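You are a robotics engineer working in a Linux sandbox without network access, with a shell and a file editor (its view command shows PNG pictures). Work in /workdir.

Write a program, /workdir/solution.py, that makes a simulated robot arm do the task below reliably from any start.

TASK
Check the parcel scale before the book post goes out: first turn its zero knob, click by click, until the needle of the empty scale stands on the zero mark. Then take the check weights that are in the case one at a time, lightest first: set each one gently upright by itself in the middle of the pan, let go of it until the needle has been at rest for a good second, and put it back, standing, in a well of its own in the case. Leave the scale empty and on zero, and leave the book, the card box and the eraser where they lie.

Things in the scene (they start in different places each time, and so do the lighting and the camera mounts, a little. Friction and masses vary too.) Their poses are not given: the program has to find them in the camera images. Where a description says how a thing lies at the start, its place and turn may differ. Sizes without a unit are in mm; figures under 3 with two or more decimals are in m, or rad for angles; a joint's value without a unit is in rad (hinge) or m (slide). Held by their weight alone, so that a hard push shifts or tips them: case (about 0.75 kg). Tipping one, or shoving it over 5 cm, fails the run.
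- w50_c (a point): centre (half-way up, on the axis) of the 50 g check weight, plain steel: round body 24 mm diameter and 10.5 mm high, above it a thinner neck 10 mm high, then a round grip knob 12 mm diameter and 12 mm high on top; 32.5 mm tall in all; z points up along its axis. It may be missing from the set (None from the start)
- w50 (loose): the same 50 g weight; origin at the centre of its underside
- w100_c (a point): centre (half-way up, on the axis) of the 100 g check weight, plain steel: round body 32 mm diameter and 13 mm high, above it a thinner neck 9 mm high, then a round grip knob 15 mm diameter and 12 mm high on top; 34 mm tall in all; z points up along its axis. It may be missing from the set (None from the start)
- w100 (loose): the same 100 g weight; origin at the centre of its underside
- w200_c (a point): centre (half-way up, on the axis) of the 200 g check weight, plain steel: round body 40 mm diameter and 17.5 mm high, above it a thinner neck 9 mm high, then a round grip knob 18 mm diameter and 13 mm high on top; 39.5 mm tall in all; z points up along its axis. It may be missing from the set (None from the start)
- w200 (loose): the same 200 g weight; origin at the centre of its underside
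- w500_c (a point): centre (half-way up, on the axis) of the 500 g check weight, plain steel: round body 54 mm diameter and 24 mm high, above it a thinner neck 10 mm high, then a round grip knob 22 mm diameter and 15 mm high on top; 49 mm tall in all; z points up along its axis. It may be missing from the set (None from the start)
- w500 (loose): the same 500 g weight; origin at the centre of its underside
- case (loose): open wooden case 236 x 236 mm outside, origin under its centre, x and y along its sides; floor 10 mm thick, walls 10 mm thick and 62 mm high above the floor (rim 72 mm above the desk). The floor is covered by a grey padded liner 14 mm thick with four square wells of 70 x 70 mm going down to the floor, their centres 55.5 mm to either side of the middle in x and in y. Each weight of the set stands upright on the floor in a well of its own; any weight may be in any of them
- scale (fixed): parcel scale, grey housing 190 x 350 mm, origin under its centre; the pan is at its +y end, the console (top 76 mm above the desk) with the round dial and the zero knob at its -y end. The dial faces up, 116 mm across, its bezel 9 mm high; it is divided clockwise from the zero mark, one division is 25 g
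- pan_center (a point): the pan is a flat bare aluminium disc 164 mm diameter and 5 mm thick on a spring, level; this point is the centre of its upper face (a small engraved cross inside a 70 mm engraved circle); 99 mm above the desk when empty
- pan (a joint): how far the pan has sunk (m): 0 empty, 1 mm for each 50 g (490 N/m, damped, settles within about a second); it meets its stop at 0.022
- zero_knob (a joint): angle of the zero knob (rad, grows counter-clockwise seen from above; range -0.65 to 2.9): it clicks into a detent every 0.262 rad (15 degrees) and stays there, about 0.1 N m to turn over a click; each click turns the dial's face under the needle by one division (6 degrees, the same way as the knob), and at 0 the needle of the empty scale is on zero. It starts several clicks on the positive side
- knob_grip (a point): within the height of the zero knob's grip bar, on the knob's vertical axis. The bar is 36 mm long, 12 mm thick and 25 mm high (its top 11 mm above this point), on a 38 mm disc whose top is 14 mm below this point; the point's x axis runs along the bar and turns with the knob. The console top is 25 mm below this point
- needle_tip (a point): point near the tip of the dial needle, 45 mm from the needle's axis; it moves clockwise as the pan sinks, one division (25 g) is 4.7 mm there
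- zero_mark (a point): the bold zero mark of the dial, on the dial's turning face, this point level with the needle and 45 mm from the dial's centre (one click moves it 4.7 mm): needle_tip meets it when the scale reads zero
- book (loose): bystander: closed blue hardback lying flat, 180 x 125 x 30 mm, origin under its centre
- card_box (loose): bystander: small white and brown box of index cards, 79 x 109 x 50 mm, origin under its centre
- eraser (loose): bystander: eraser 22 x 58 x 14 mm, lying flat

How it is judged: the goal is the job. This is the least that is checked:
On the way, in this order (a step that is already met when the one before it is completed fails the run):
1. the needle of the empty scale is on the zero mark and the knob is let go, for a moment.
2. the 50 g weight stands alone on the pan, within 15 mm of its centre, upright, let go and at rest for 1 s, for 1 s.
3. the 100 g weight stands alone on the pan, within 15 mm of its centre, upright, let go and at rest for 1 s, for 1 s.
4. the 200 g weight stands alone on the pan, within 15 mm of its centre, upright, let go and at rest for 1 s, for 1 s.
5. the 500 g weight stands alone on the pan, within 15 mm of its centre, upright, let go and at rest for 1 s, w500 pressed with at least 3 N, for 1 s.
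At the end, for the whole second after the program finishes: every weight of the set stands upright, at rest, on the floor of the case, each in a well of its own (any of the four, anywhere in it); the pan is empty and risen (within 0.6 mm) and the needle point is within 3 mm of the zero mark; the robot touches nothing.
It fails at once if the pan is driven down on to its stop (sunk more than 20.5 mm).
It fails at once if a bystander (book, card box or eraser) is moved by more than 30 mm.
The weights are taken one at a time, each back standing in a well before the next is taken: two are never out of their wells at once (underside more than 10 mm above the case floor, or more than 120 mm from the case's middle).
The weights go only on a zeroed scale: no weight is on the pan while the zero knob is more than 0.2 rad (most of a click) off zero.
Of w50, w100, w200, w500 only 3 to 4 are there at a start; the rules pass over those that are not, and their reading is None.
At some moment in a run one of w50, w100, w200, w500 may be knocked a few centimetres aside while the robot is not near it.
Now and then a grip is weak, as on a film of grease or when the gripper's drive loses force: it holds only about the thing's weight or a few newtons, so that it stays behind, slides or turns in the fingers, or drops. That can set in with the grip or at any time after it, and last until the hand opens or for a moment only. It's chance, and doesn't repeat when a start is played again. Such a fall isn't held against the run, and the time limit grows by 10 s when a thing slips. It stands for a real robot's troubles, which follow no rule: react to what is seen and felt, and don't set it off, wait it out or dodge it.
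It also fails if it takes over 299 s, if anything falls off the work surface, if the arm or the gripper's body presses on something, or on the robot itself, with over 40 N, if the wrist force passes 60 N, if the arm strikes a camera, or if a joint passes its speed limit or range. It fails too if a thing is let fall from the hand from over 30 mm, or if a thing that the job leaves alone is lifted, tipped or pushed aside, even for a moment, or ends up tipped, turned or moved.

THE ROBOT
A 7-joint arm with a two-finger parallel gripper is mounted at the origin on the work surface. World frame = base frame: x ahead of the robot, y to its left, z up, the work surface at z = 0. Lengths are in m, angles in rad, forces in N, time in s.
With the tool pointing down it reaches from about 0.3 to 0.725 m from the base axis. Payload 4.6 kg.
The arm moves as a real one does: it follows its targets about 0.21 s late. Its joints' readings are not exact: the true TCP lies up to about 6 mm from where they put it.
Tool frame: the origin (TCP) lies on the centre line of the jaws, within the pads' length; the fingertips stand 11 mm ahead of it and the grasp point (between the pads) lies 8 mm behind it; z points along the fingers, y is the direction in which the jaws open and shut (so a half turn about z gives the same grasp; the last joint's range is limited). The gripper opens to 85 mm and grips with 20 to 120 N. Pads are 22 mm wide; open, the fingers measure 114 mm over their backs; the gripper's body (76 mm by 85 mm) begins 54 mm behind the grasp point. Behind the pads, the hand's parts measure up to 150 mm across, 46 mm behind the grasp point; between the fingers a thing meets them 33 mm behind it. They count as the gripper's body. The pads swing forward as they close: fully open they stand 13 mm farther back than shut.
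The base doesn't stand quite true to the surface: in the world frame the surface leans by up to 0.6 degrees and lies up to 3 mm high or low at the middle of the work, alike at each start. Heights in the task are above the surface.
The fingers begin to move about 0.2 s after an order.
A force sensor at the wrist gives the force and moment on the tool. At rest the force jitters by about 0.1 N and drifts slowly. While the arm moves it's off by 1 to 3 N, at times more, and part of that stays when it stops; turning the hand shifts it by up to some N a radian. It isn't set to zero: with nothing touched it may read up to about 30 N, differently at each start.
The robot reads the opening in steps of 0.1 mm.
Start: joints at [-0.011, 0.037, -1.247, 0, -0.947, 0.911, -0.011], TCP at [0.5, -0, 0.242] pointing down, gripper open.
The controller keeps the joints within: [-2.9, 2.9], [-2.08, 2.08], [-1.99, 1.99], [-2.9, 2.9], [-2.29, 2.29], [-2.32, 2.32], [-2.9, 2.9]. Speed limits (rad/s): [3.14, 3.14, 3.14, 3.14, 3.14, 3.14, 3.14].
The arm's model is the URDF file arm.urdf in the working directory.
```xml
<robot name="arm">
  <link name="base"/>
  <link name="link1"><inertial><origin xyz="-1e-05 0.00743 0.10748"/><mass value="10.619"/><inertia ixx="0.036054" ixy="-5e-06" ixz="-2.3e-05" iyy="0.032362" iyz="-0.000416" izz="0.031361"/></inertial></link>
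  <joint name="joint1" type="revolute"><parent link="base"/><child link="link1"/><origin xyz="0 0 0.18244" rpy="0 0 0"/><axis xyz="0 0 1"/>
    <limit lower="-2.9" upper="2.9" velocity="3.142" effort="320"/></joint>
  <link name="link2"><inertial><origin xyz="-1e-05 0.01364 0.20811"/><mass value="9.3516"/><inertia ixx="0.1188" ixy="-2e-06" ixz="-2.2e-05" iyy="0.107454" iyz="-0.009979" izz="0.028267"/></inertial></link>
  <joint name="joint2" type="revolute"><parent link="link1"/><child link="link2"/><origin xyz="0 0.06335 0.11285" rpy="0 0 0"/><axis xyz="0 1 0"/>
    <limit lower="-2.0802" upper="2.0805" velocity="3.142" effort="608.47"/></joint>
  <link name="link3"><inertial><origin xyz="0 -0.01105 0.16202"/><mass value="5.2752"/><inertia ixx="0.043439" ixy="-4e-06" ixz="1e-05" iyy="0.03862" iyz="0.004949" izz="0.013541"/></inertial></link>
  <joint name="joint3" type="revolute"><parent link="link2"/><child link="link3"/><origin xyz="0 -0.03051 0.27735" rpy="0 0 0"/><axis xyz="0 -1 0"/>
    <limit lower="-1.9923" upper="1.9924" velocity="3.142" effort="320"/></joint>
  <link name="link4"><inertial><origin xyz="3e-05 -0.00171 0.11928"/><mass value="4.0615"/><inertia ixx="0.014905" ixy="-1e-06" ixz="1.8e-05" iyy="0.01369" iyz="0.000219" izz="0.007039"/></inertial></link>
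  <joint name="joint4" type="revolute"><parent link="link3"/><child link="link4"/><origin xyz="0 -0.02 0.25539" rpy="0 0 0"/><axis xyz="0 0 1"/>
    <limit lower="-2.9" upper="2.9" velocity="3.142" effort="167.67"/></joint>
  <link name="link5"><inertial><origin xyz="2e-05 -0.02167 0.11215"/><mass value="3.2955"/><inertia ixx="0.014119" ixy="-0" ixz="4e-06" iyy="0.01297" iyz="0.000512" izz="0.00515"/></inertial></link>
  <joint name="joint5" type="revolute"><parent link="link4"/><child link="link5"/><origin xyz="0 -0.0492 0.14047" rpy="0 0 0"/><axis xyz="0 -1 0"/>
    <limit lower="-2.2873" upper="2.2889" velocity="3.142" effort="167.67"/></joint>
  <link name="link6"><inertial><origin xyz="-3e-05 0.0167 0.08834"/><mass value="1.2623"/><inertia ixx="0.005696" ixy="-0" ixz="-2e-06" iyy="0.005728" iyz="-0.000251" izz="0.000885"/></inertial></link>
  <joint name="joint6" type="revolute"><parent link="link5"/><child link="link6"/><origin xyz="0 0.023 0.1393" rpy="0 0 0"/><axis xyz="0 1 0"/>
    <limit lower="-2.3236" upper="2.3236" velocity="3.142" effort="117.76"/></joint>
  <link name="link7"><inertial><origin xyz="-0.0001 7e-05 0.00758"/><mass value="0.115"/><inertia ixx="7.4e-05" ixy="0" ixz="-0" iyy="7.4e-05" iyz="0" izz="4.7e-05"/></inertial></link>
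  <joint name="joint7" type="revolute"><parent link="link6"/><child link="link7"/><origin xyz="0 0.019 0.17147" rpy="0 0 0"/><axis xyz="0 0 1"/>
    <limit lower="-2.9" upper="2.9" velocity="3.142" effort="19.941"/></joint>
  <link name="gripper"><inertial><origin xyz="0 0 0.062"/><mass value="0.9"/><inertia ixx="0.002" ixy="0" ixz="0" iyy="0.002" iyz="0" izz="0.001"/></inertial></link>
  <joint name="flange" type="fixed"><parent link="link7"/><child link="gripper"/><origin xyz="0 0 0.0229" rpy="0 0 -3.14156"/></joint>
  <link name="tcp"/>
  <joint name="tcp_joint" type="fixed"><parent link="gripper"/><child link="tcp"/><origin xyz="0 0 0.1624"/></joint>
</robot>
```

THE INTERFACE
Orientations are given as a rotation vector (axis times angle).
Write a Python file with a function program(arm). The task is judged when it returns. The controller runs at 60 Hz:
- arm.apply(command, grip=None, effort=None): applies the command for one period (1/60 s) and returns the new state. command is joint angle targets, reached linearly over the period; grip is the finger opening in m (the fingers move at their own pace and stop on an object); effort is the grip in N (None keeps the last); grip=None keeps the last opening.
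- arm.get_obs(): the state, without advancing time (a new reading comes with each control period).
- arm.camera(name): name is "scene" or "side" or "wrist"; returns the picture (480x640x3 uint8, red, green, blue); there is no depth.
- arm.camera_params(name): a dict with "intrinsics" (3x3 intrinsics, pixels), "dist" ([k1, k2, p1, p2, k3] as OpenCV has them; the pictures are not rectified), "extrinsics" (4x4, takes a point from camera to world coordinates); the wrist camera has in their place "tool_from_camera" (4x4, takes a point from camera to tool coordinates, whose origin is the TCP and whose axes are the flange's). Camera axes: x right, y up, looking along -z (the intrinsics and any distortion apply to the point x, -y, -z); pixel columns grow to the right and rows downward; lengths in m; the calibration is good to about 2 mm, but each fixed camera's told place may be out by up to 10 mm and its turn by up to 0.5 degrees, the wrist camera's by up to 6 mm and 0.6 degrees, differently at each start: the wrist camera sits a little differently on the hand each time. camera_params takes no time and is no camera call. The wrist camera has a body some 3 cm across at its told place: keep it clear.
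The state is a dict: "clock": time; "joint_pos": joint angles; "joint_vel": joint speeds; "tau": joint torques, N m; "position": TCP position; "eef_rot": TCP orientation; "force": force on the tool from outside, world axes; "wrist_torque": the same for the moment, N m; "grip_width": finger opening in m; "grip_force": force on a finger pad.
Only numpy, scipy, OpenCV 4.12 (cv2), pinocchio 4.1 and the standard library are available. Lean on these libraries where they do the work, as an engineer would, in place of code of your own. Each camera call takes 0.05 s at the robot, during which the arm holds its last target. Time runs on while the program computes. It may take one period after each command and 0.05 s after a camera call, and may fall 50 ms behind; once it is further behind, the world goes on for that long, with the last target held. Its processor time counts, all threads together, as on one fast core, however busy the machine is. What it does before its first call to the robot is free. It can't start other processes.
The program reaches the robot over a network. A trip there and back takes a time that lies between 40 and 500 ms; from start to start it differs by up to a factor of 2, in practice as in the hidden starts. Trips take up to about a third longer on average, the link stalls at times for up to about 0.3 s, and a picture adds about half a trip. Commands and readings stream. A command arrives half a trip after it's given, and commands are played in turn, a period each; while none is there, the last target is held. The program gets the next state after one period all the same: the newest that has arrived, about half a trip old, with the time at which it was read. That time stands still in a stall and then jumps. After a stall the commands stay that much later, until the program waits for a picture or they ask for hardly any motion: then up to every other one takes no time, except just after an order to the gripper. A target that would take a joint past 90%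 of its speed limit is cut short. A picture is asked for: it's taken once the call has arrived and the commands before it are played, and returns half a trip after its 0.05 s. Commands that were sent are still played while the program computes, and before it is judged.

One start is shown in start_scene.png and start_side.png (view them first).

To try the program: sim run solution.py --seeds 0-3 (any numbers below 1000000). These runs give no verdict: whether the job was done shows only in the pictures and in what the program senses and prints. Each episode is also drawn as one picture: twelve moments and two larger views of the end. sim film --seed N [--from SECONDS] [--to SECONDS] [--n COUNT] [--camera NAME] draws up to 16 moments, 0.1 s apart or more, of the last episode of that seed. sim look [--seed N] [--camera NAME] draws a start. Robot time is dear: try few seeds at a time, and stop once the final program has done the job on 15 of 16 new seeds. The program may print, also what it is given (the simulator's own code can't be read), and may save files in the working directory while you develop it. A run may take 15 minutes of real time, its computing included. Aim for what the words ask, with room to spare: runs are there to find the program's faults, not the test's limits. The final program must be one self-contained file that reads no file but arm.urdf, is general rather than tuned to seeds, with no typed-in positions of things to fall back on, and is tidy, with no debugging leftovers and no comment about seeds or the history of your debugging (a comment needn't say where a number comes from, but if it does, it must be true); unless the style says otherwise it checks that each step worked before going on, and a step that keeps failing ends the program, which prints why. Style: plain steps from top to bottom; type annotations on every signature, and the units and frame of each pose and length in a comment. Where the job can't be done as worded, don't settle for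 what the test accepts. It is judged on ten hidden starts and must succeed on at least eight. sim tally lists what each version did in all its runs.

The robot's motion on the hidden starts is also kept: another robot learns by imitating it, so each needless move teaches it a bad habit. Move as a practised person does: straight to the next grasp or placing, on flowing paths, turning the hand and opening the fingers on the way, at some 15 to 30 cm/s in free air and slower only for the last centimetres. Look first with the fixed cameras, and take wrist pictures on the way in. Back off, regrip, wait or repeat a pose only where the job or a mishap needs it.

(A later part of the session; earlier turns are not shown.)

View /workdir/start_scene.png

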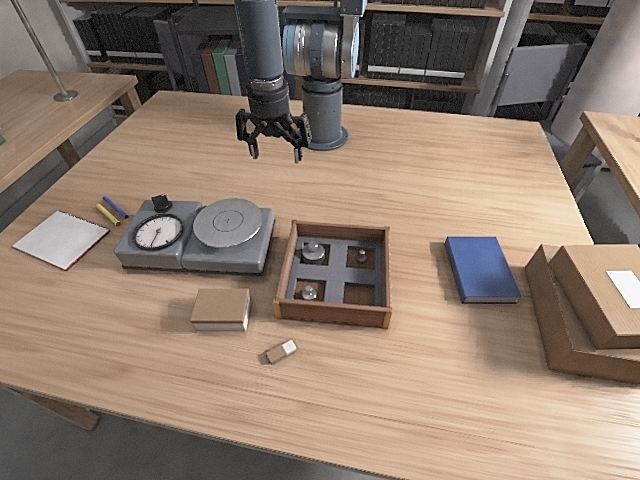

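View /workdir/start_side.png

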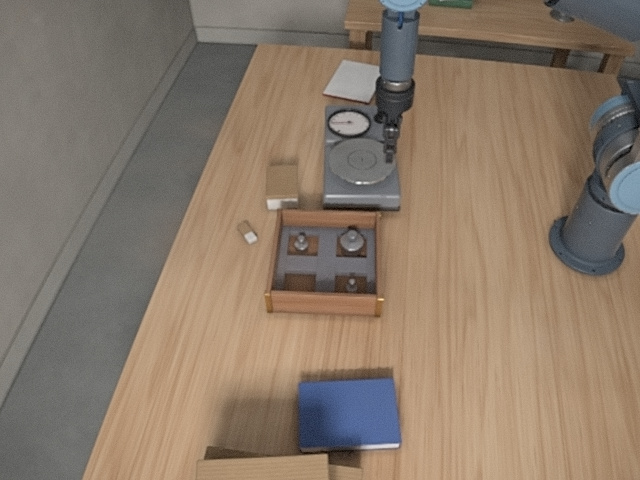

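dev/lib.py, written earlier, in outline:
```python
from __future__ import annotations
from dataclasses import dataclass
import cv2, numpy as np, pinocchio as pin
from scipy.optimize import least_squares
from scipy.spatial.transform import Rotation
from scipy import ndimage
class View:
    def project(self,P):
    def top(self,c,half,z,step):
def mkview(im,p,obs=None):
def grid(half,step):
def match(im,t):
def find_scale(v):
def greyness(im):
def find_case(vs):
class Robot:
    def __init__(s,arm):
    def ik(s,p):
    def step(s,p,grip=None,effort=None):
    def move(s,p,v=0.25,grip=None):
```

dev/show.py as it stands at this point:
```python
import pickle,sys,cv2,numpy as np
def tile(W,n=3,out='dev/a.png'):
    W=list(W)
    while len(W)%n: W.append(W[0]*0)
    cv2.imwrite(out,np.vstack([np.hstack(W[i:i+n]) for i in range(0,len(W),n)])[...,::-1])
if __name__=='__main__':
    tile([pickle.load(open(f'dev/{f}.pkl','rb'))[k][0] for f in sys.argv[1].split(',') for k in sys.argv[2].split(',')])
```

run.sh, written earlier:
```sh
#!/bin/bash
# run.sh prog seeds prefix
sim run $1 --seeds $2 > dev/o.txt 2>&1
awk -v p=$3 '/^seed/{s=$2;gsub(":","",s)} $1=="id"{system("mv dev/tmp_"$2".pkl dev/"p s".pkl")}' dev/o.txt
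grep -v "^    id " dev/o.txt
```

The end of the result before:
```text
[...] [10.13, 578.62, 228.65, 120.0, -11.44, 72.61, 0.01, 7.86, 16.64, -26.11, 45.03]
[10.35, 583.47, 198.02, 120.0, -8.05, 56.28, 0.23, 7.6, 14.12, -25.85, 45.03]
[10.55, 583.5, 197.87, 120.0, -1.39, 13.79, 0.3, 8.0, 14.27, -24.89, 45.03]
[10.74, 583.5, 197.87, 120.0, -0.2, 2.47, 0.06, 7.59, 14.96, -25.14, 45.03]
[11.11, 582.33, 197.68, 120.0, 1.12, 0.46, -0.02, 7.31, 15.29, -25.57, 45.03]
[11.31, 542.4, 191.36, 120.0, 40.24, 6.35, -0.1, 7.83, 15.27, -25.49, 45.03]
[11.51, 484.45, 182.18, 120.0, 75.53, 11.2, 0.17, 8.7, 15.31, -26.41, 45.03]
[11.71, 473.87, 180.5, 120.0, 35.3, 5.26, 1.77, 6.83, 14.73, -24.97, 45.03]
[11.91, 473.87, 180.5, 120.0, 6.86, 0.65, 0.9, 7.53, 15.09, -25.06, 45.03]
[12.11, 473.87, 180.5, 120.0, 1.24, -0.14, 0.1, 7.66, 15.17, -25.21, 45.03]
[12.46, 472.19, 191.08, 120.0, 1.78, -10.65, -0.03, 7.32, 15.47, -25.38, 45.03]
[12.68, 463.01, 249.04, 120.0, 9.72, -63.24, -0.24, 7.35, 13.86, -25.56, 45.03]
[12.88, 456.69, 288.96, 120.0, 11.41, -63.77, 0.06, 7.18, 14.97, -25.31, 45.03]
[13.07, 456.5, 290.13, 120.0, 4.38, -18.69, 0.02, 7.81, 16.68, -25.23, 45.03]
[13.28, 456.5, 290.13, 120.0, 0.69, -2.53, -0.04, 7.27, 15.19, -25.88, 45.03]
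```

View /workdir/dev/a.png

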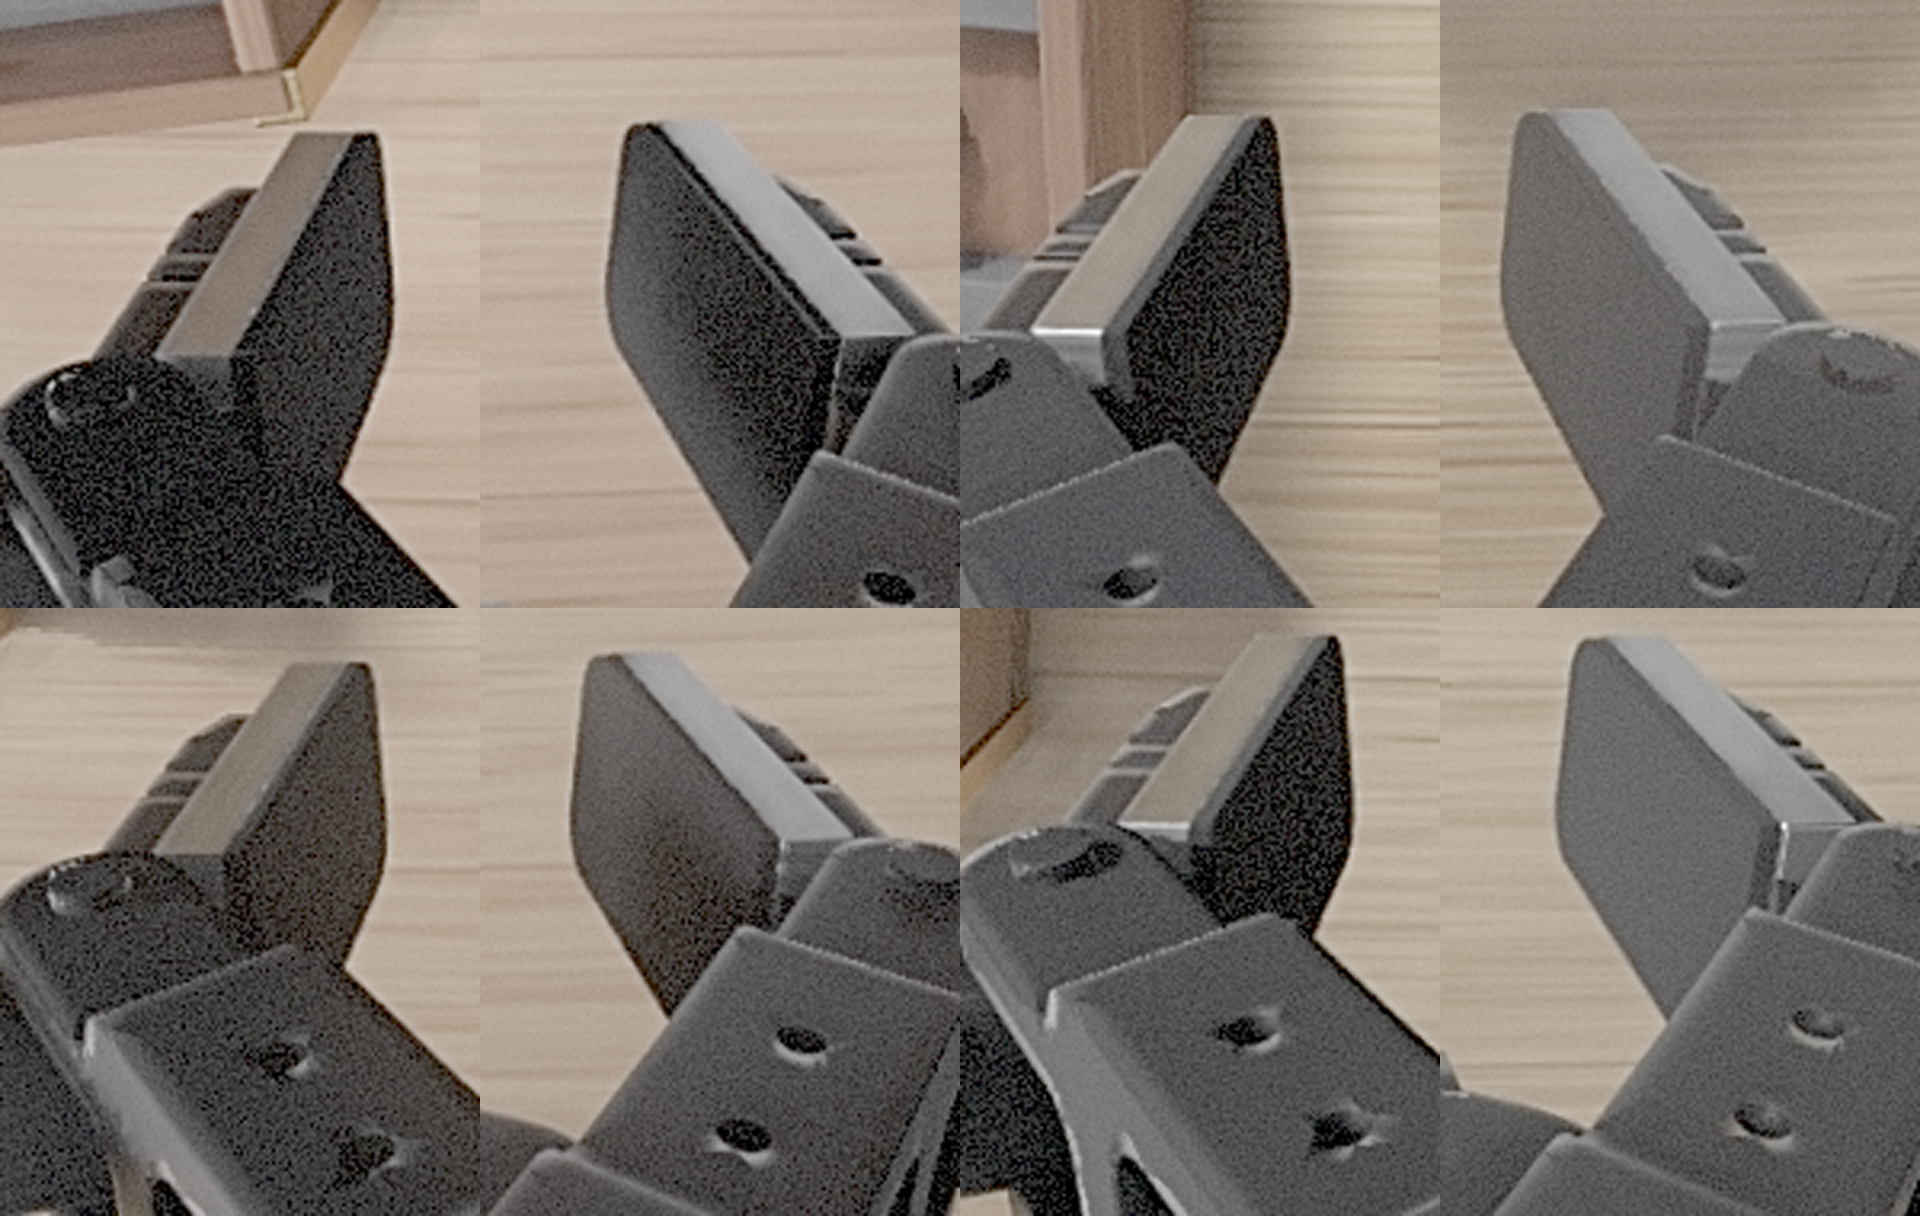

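```bash
cd /workdir; cat > dev/v.py <<'E'
from lib import *
import pickle,time
from show import tile
np.set_printoptions(precision=2,suppress=True,linewidth=170)
def sample(ch,uv):
    uv=uv.astype('f4'); sh=uv.shape[:-1]
    return cv2.remap(ch,uv.reshape(-1,uv.shape[-2],2),None,cv2.INTER_LINEAR,borderMode=cv2.BORDER_REPLICATE).reshape(sh+ch.shape[2:])
def normals(v,P,N):
    uv=v.project(P); t=v.project(P+1e-4*N)-uv   # N is tangent
    t/=np.linalg.norm(t,axis=-1,keepdims=True)
    return uv,np.stack([t[...,1],-t[...,0]],-1)
def gray(im): return cv2.GaussianBlur(cv2.cvtColor(im,cv2.COLOR_RGB2GRAY).astype('f4'),(0,0),0.8)
def inside(uv): return (uv[...,0]>3)&(uv[...,0]<636)&(uv[...,1]>3)&(uv[...,1]<476)
def strength(ch,uv,n):
    d=sample(ch,uv+n)-sample(ch,uv-n)
    return d if ch.ndim==2 else np.linalg.norm(d,axis=-1)
def fit(v,ch,outline,x,reaches=(6,3,2),prior=None):
    x=np.array(x,float);x0=x.copy()
    for R in reaches:
        uv,n=normals(v,*outline(x)); o=np.arange(-R,R+.1,.25)
        g=strength(ch,uv[:,None]+o[:,None]*n[:,None],n[:,None])
        k=g.argmax(1); pk=g.max(1); ok=inside(uv)&(k>0)&(k<len(o)-1)&(pk>6)
        tgt=uv+o[k,None]*n
        def res(p):
            r=((v.project(outline(p)[0])-tgt)*n).sum(1)[ok]
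            return r if prior is None else np.r_[r,(p-x0)/prior]
        s=least_squares(res,x,loss='cauchy',f_scale=max(R/5,.5),x_scale='jac',max_nfev=8); x=s.x
    return x,(abs(s.fun[:ok.sum()])<1).sum()/max(inside(uv).sum(),1)
def seg(a,b,n):
    a,b=np.array(a,float),np.array(b,float); return np.linspace(a,b,n),np.tile((b-a)/np.linalg.norm(b-a),(n,1))
def cat(L): return tuple(np.concatenate(z) for z in zip(*L))
def circle(c,r,n=48):
    a=np.arange(n)*2*np.pi/n; e=np.c_[np.cos(a),np.sin(a),0*a]; return c+r*e,np.c_[-e[:,1],e[:,0],0*a]
def pads(w,z=-0.002):
    L=[]
    for s in(1,-1):
        y=s*w/2
        for a,b,n in [((0.007,y,z),(-0.006,y,z),14),((-0.011,y,z-0.004),(-0.011,y,z-0.013),10),((0.011,y+s*0.006,z),(0.011,y+s*0.001,z),8)]:
            L.append(seg(a,b,n) if s<0 else seg(b,a,n))
    return cat(L)
def draw(v,L,sc=2,box=None,gam=0.7):
    im=cv2.resize(((v.image/255.)**gam*255).astype('u1'),None,fx=sc,fy=sc,interpolation=cv2.INTER_CUBIC)
    for P in L:
        for u in v.project(P): cv2.circle(im,tuple(int(z) for z in np.round((u+.5)*sc-.5)),1,(0,255,0),-1)
    if box is not None:
        c=(np.array(box[0])*sc).astype(int);h=box[1]*sc; im=np.pad(im,((h,h),(h,h),(0,0)))[c[1]:c[1]+2*h,c[0]:c[0]+2*h]
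    return im
def calib(im,p,w):
    v=View(im,p['intrinsics'],p['dist'],p['tool_from_camera']); g=gray(im); P,T=pads(w)
    a=np.arange(-9,9.1,.75)*1e-3; C=np.stack(np.meshgrid(a,a,a[::3]),-1).reshape(-1,1,3)
    _,n=normals(v,P,T); uv=v.project(P-C)
    sc=np.clip(strength(g,uv,2*n),0,30).mean(1); c=C[sc.argmax(),0]
    x,q=fit(v,g,lambda x:(P-x,T),c,(5,3,2))
    return x,q,v,P
if __name__=='__main__':
    W=[];X=[]
    for s in range(16):
        d=pickle.load(open(f'dev/s{s}.pkl','rb')); t=time.time()
        x,q,v,P=calib(*d['wrist'],d['obs']['grip_width']); print(s,x*1e3,round(q,2),round(time.time()-t,3)); X.append(x)
        W.append(draw(v,[P-x])[560:900,200:1160])
    print(np.mean(X,0)*1e3,np.std(X,0)*1e3); tile(W[:10],2)
E
python3 dev/v.py
```

View /workdir/dev/a.png

```text
0 [ 5.46 -1.78  3.27] 0.56 0.047
1 [2.4  4.07 2.44] 0.84 0.029
2 [ 5.25 -0.75  2.25] 0.14 0.026
3 [-0.04 -0.13  4.13] 0.81 0.029
4 [ 0.1   0.02 -3.01] 0.56 0.031
5 [-2.53 -1.49 -0.82] 0.64 0.028
6 [ 2.11 -1.78  5.76] 0.66 0.031
7 [1.53 1.69 3.11] 0.56 0.03
8 [1.83 1.98 2.72] 0.56 0.029
9 [ 1.78 -2.46  3.29] 0.69 0.027
10 [ 5.1   3.86 -1.36] 0.53 0.028
11 [ 6.33 -1.74 -0.25] 0.64 0.029
12 [-2.07  0.45  5.34] 0.75 0.04
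13 [ 0.01 -2.99  4.31] 0.77 0.028
14 [ 2.38 -1.4   2.56] 0.88 0.026
15 [-1.08  5.43  5.14] 0.73 0.026
[1.78 0.19 2.43] [2.61 2.45 2.46]
```

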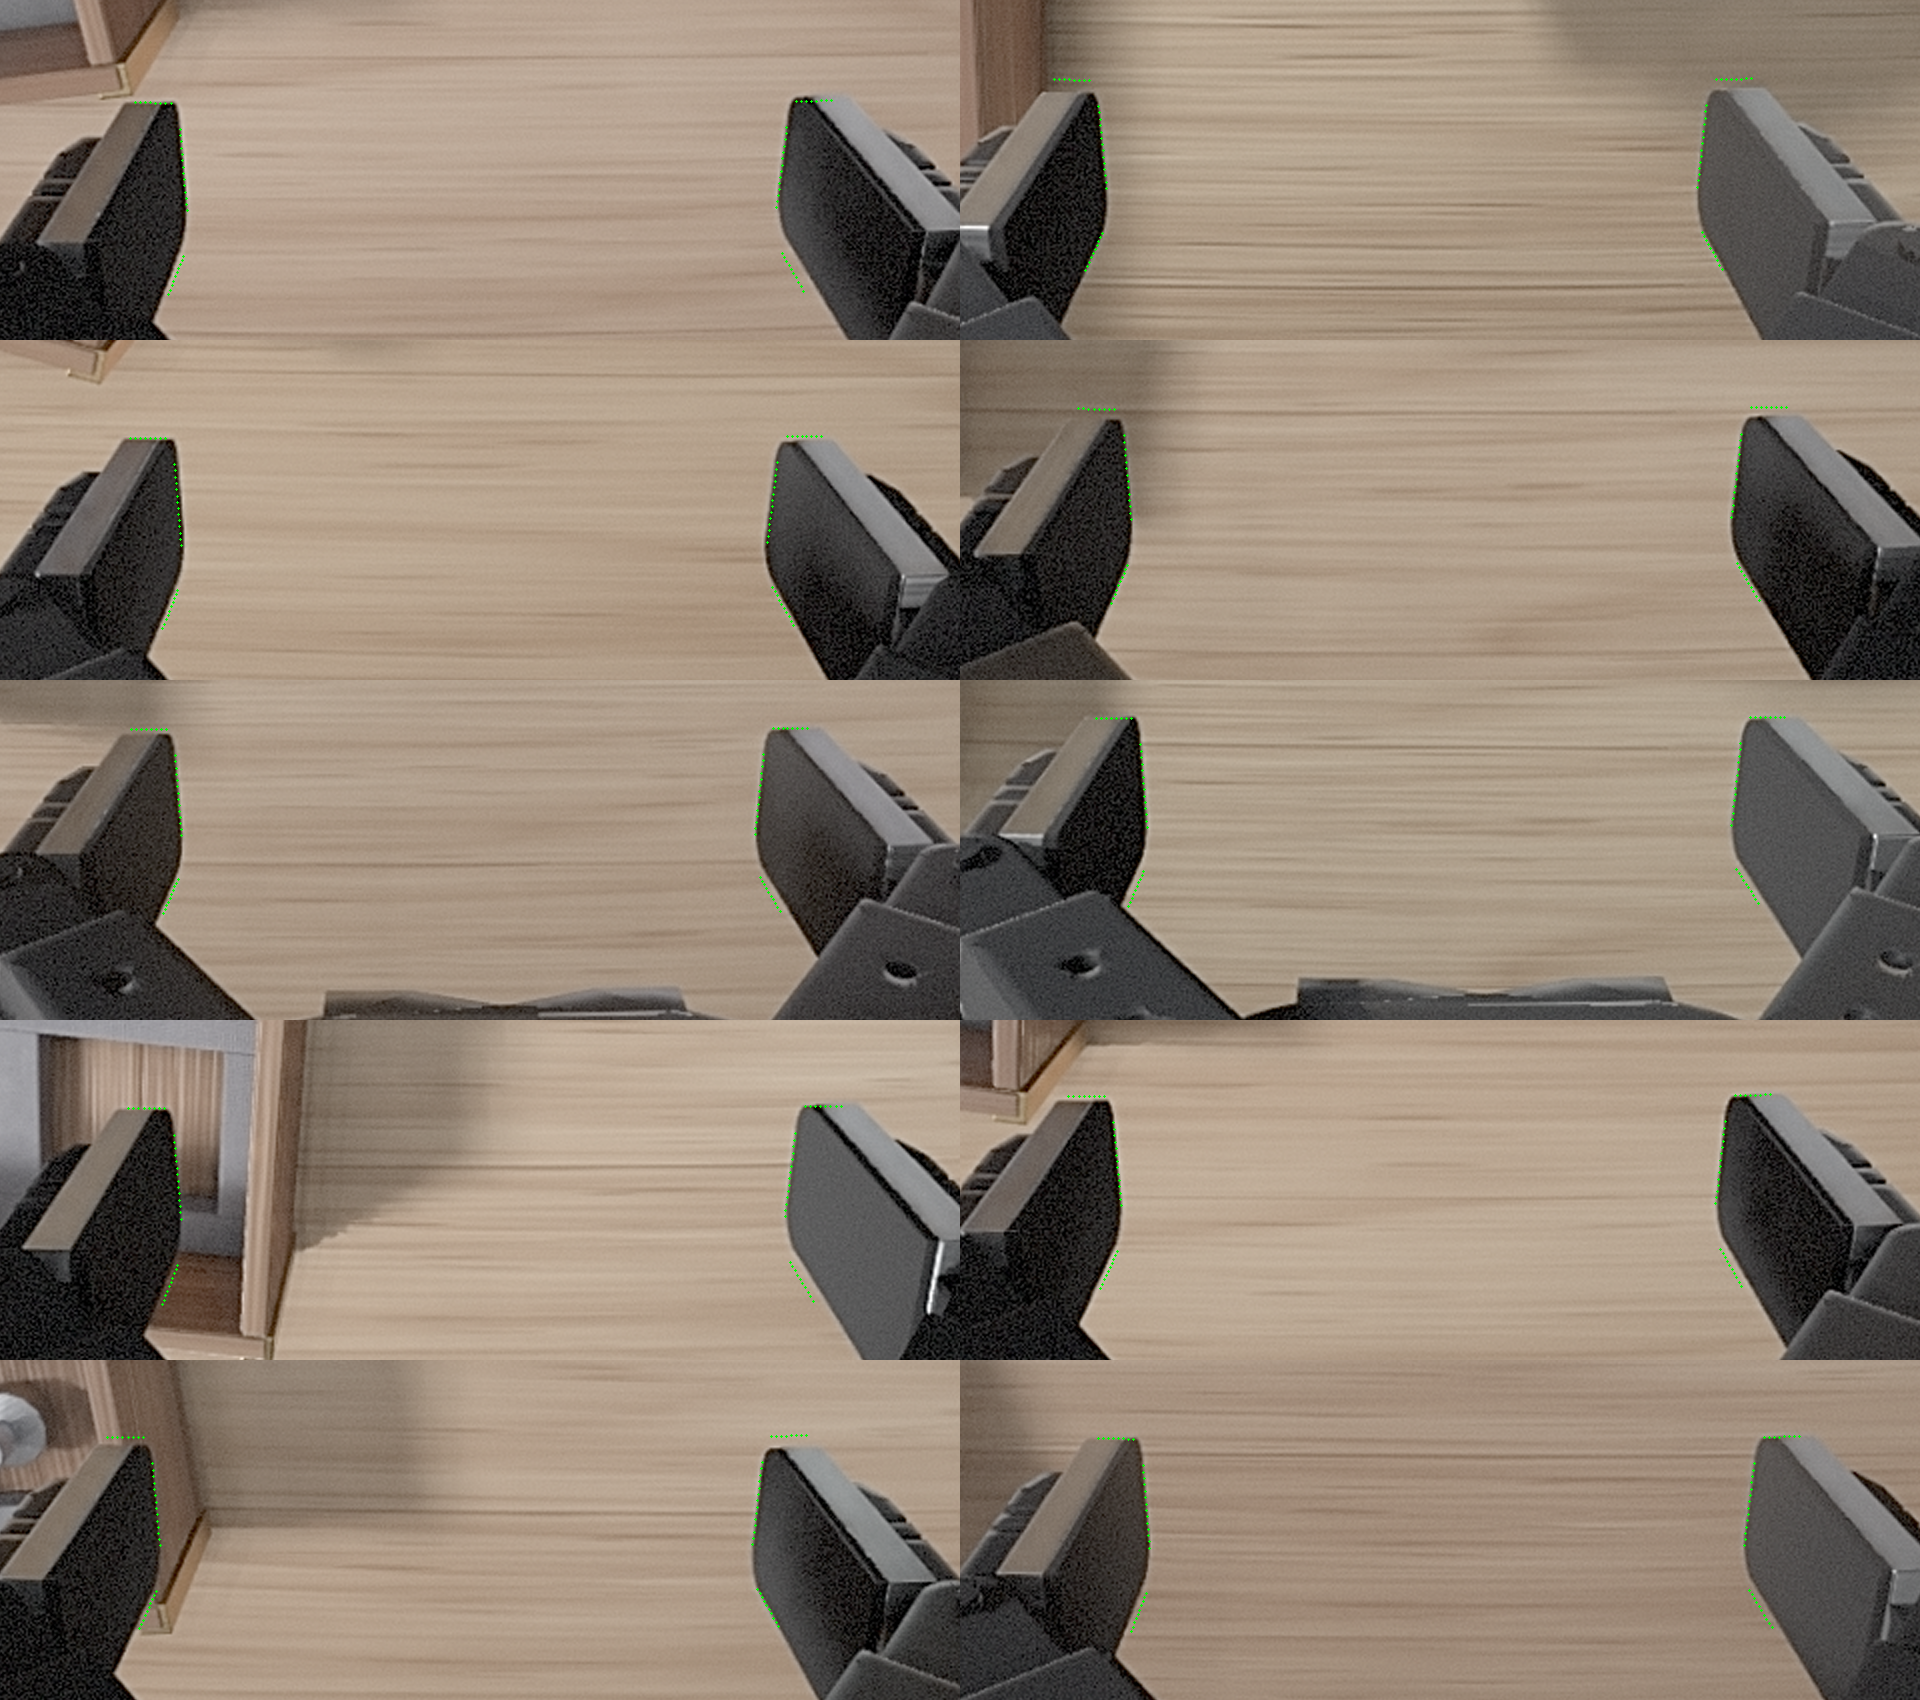

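```bash
cd /workdir; cat > dev/t4.py <<'E'
from v import *
def pads2(w,xl,xt=0.011,z=-0.002):
    L=[]
    for s in(1,-1):
        y=s*w/2
        for a,b,n in [((0.006,y,z),(-0.004,y,z),14),((xl,y,z-0.004),(xl,y,z-0.013),10),((xt,y+s*0.006,z),(xt,y+s*0.0015,z),10)]:
            L.append(seg(a,b,n) if s<0 else seg(b,a,n))
    return cat(L)
if __name__=='__main__':
  X=[];W=[]
  for s in range(16):
    d=pickle.load(open(f'dev/s{s}.pkl','rb')); im,p=d['wrist'];w=d['obs']['grip_width']
    v=View(im,p['intrinsics'],p['dist'],p['tool_from_camera']); g=gray(im); P,T=pads2(w,-0.009)
    a=np.arange(-9,9.1,.75)*1e-3; C=np.stack(np.meshgrid(a,a,a[::3]),-1).reshape(-1,1,3)
    _,n=normals(v,P,T); uv=v.project(P-C)
    sc=np.clip(strength(g,uv,2*n),0,30).mean(1); c=C[sc.argmax(),0]
    def ol(x):
        P,T=pads2(w,x[3]); R=Rotation.from_rotvec([0,0,x[4]/10]).as_matrix(); return P@R.T-x[:3],T
    x,q=fit(v,g,ol,[*c,-0.009,0],(5,3,2)); print(s,x*1e3,q); X.append(x); W.append(draw(v,[ol(x)[0]])[560:900,200:1160])
  print(np.mean(X,0)*1e3,np.std(X,0)*1e3); tile(W[:6],2)
E
python3 dev/t4.py
cat dev/lib.py > dev/p1.py; cat >> dev/p1.py <<'E'
import pickle,time
def program(arm):
    r=Robot(arm); D={}
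    def snap(n,c='wrist'):
        D[n]=(arm.camera(c),arm.camera_params(c),arm.get_obs()); return mkview(*D[n])
    vs=[snap(c,c) for c in ('scene','side')]; snap('w0')
    dial,pan,_,_=find_scale(vs[0])
    for i,(z,y) in enumerate([(0.17,0),(0.125,0),(0.125,1.5),(0.125,-1.5)]):
        r.move([*pan,z,y]); r.wait(.7); snap(f'p{i}')
    r.move([*pan,0.125,-1.5],grip=0.0); r.wait(.8); snap('shut'); f0=np.mean([o['force'][2] for p,o in r.log[-10:]])
    r.log=[]
    for i in range(400):
        r.step(r.pose-[0,0,0.007/60,0])
        if r.obs['force'][2]-f0>2.5: break
    r.wait(1.); snap('press'); snap('scene2','scene')
    D['log']=r.log;D['f0']=f0
    n=time.time_ns(); print('id',n); pickle.dump(D,open(f'dev/tmp_{n}.pkl','wb'))
E
dev/run.sh dev/p1.py 4-6 b
```

View /workdir/dev/a.png

```text
0 [ 6.   -2.25  2.25 -9.    0.  ] 0.35294117647058826
1 [  4.38   4.08   2.37  -8.77 -28.91] 0.8088235294117647
2 [ 6.27 -0.84  0.83 -8.96 60.11] 1.0
3 [  1.42  -0.15   4.02  -9.02 -24.17] 0.8970588235294118
4 [  0.51   0.01  -3.07  -9.07 -72.82] 1.0
5 [ -1.63  -1.5   -2.23  -8.55 -24.56] 0.3382352941176471
6 [  2.03  -1.8    5.76  -8.93 -41.3 ] 1.0
7 [  1.91   1.72   3.05  -8.92 -69.58] 0.9852941176470589
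8 [ 3.35  2.    2.75 -8.88 81.26] 0.9558823529411765
9 [ 1.79 -2.41  3.26 -9.08  4.07] 1.0
10 [  5.27   3.85  -1.38  -8.9  -60.61] 1.0
11 [ 6.43 -1.71 -0.29 -9.   43.46] 1.0
12 [ 0.   0.   4.5 -9.   0. ] 0.3235294117647059
13 [ 1.98 -3.03  4.25 -9.   29.78] 0.8823529411764706
14 [  4.41  -1.36   2.61  -9.05 -26.61] 1.0
15 [  1.03   5.45   5.09  -8.92 -12.75] 0.8529411764705882
[ 2.82  0.13  2.11 -8.94 -8.92] [ 2.34  2.49  2.55  0.13 43.41]
seed 4: ran (17.1 s)
  peaks (forces smoothed over 0.04 s; joint_speed as a share of its limit): {'wrist_N': 3.48, 'joint_speed': 0.5}
  printed:
seed 5: ran (16.97 s)
  peaks (forces smoothed over 0.04 s; joint_speed as a share of its limit): {'wrist_N': 3.79, 'joint_speed': 0.5}
  printed:
seed 6: ran (16.92 s)
  peaks (forces smoothed over 0.04 s; joint_speed as a share of its limit): {'wrist_N': 4.04, 'joint_speed': 0.5}
  printed:
seed 4 drawn, picture: /workdir/pics/film_25_4.png
seed 5 drawn, picture: /workdir/pics/film_25_5.png
seed 6 drawn, picture: /workdir/pics/film_25_6.png
3 run
```

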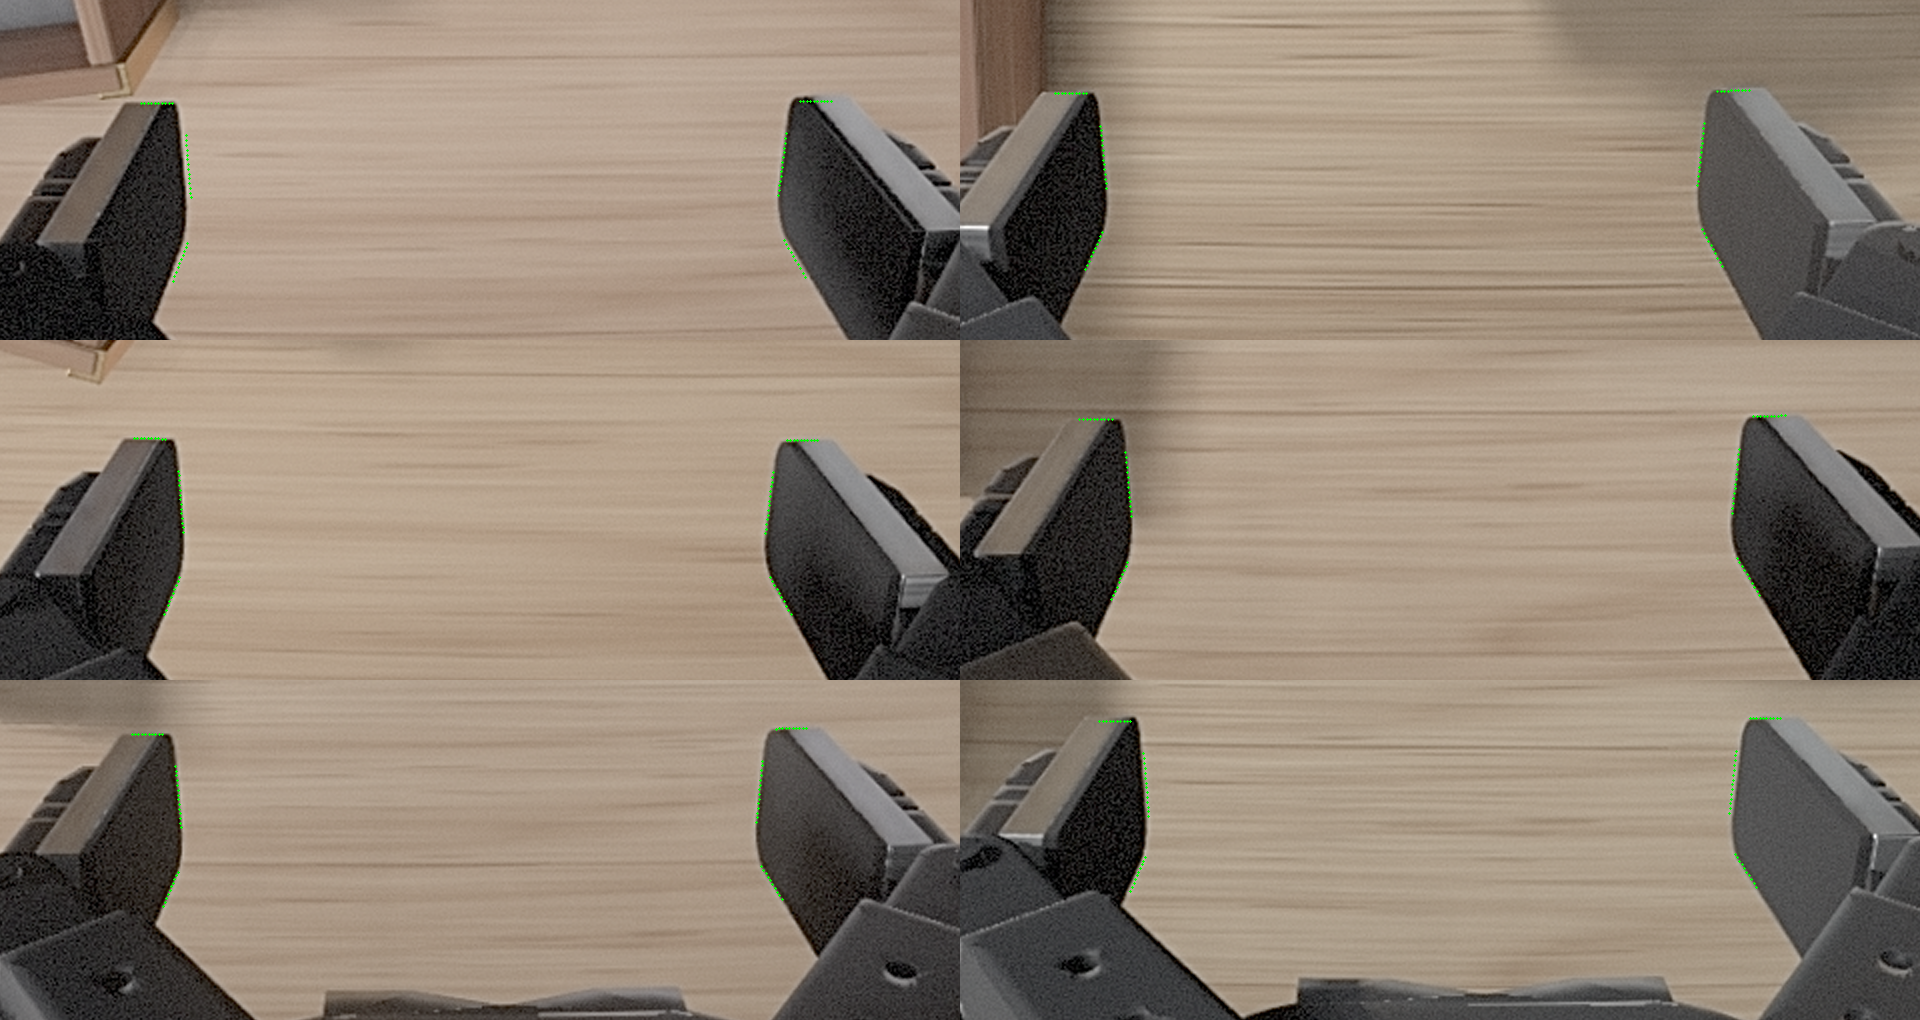

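```bash
cd /workdir; python3 - <<'E'
s=open('dev/v.py').read()
s=s.replace("s=least_squares(res,x,loss='cauchy',f_scale=max(R/5,.5),x_scale='jac',max_nfev=8); x=s.x","s=least_squares(lambda d:res(x+d*1e-3),0*x,loss='cauchy',f_scale=max(R/4,.5),max_nfev=15,xtol=1e-2); x=x+s.x*1e-3")
open('dev/v.py','w').write(s)
E
cat > dev/t5.py <<'E'
from v import *
from t4 import pads2
def cal(im,p,o,xt=0.011,z=-0.002):
    w=o['grip_width']
    v=View(im,p['intrinsics'],p['dist'],p['tool_from_camera']); g=gray(im); P,T=pads2(w,xt-0.02,xt,z)
    a=np.arange(-9,9.1,.75)*1e-3; C=np.stack(np.meshgrid(a,a,a[::3]),-1).reshape(-1,1,3)
    _,n=normals(v,P,T); uv=v.project(P-C)
    sc=np.clip(strength(g,uv,2*n),0,30).mean(1); c=C[sc.argmax(),0]
    def M(x):
        m=np.eye(4);m[:3,:3]=Rotation.from_rotvec([0,0,x[3]*10]).as_matrix();m[:3,3]=x[:3];return m
    x,q=fit(v,g,lambda x:((P-x[:3])@M(x)[:3,:3],T),[*c,0],(5,3,2))
    return M(x)@p['tool_from_camera'],x,q
def panfit(v,c):
    g=gray(v.image); ridge=None
    r=np.hypot(*grid(0.045,.001)); t=-np.exp(-((r-0.035)/0.0015)**2);X,Y=grid(0.08,.001)
    m=match(cv2.cvtColor(v.top(c,0.08,0.099,.001),cv2.COLOR_RGB2GRAY),t); i=np.unravel_index(m.argmax(),m.shape); c=c+[X[i],Y[i]]
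    def ol(x):
        a=circle(x,0.0355);b=circle(x,0.0345); return cat([a,(b[0],-b[1])])
    return [fit(v,sg*g,ol,[*c,0.099],(6,4,3)) for sg in (-1,)][0]
if __name__=='__main__':
  for s in range(16):
    d=pickle.load(open(f'dev/s{s}.pkl','rb')); T,x,q=cal(*d['wrist'],d['obs']); print(s,x*1e3,q)
  for s in (4,5,6):
    d=pickle.load(open(f'dev/b{s}.pkl','rb')); T,x,q=cal(*d['w0']); print(s,x*1e3,q)
    dial,pan,_,_=find_scale(mkview(*d['scene']))
    for k in ('w0','p0','p1','p2','p3'):
        im,p,o=d[k]; v=mkview(im,{**p,'tool_from_camera':T},o); x,q=panfit(v,pan); print(k,x*1e3,q)
    L=d['log']; z=np.array([o['position'][2] for p,o in L]); f=np.array([o['force'][2] for p,o in L])-d['f0']
    print('touch',(z[-10:].mean()+f[-10:].mean()/490-0.011)*1e3,f[-10:].mean()); print(np.c_[z*1e3,f][::15].T)
E
python3 dev/t5.py
```

```text
0 [ 5.01 -1.74  3.3   0.87] 0.9852941176470589
1 [4.25 4.09 2.46 0.28] 0.8088235294117647
2 [ 6.27 -0.89  0.87 -0.64] 1.0
3 [ 1.42 -0.15  4.01  0.24] 0.8970588235294118
4 [ 0.54  0.01 -3.11  0.75] 1.0
5 [-2.49 -1.46 -0.89 -0.47] 0.9411764705882353
6 [ 1.99 -1.8   5.81  0.44] 1.0
7 [1.88 1.74 3.07 0.7 ] 1.0
8 [ 3.3   1.98  2.79 -0.74] 0.9558823529411765
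9 [ 1.8  -2.41  3.24 -0.04] 1.0
10 [ 5.22  3.87 -1.33  0.58] 1.0
11 [ 6.43 -1.74 -0.3  -0.42] 1.0
12 [-0.05  0.47  5.36  0.05] 0.7941176470588235
13 [ 1.96 -3.02  4.26 -0.23] 0.8823529411764706
14 [ 4.43 -1.35  2.58  0.24] 1.0
15 [1.   5.45 5.12 0.2 ] 0.8676470588235294
4 [ 0.54  0.01 -3.11  0.75] 1.0
w0 [616.84 -95.51 102.61] 0.98
p0 [616.93 -96.37 101.83] 0.9895833333333334
p1 [616.67 -96.38 101.77] 0.8125
p2 [615.16 -94.56 102.59] 0.78125
p3 [615.2  -98.02 102.03] 0.8020833333333334
touch 102.59653164957216 3.374381238565415
[[124.95 124.96 123.61 121.8  120.04 118.16 116.41 114.65 112.91 111.21 109.48 107.74 106.86 106.74 106.71]
 [  0.    -0.01   0.32   0.05   0.21   0.17   0.33   0.11   0.49   1.42   1.86   3.3    3.46   3.48   3.3 ]]
5 [-2.49 -1.46 -0.89 -0.47] 0.9411764705882353
w0 [583.49 -70.44 102.72] 0.9506172839506173
p0 [582.97 -71.13 100.93] 0.9270833333333334
p1 [582.52 -70.98 100.83] 0.7604166666666666
p2 [581.16 -69.26 101.62] 0.78125
p3 [581.11 -72.57 101.27] 0.8125
touch 102.10838105602788 3.590769313357133
[[125.01 124.67 123.37 121.7  119.96 118.21 116.46 114.66 112.96 111.32 109.53 107.73 106.22 105.85 105.79]
 [  0.05   0.14  -0.    -0.18   0.15   0.2   -0.23  -0.2   -0.05   0.86   1.91   2.66   3.09   3.51   3.56]]
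6 [ 1.99 -1.8   5.81  0.44] 1.0
w0 [ 584.45 -102.28  102.47] 0.9772727272727273
p0 [ 584.48 -103.42  101.46] 0.9895833333333334
p1 [ 584.14 -103.52  101.42] 0.78125
p2 [ 582.63 -101.59  102.36] 0.7291666666666666
p3 [ 582.81 -105.07  101.5 ] 0.8229166666666666
touch 102.70764160064229 4.1089685610085525
[[124.97 124.61 123.12 121.93 120.31 118.93 117.21 115.41 113.66 112.01 110.29 108.49 106.74 106.45 105.37 105.32]
 [  0.08   0.14  -0.01  -0.     0.45   0.02  -0.64  -0.32  -0.26   0.82   1.46   2.47   3.3    3.61   4.06   4.18]]
```

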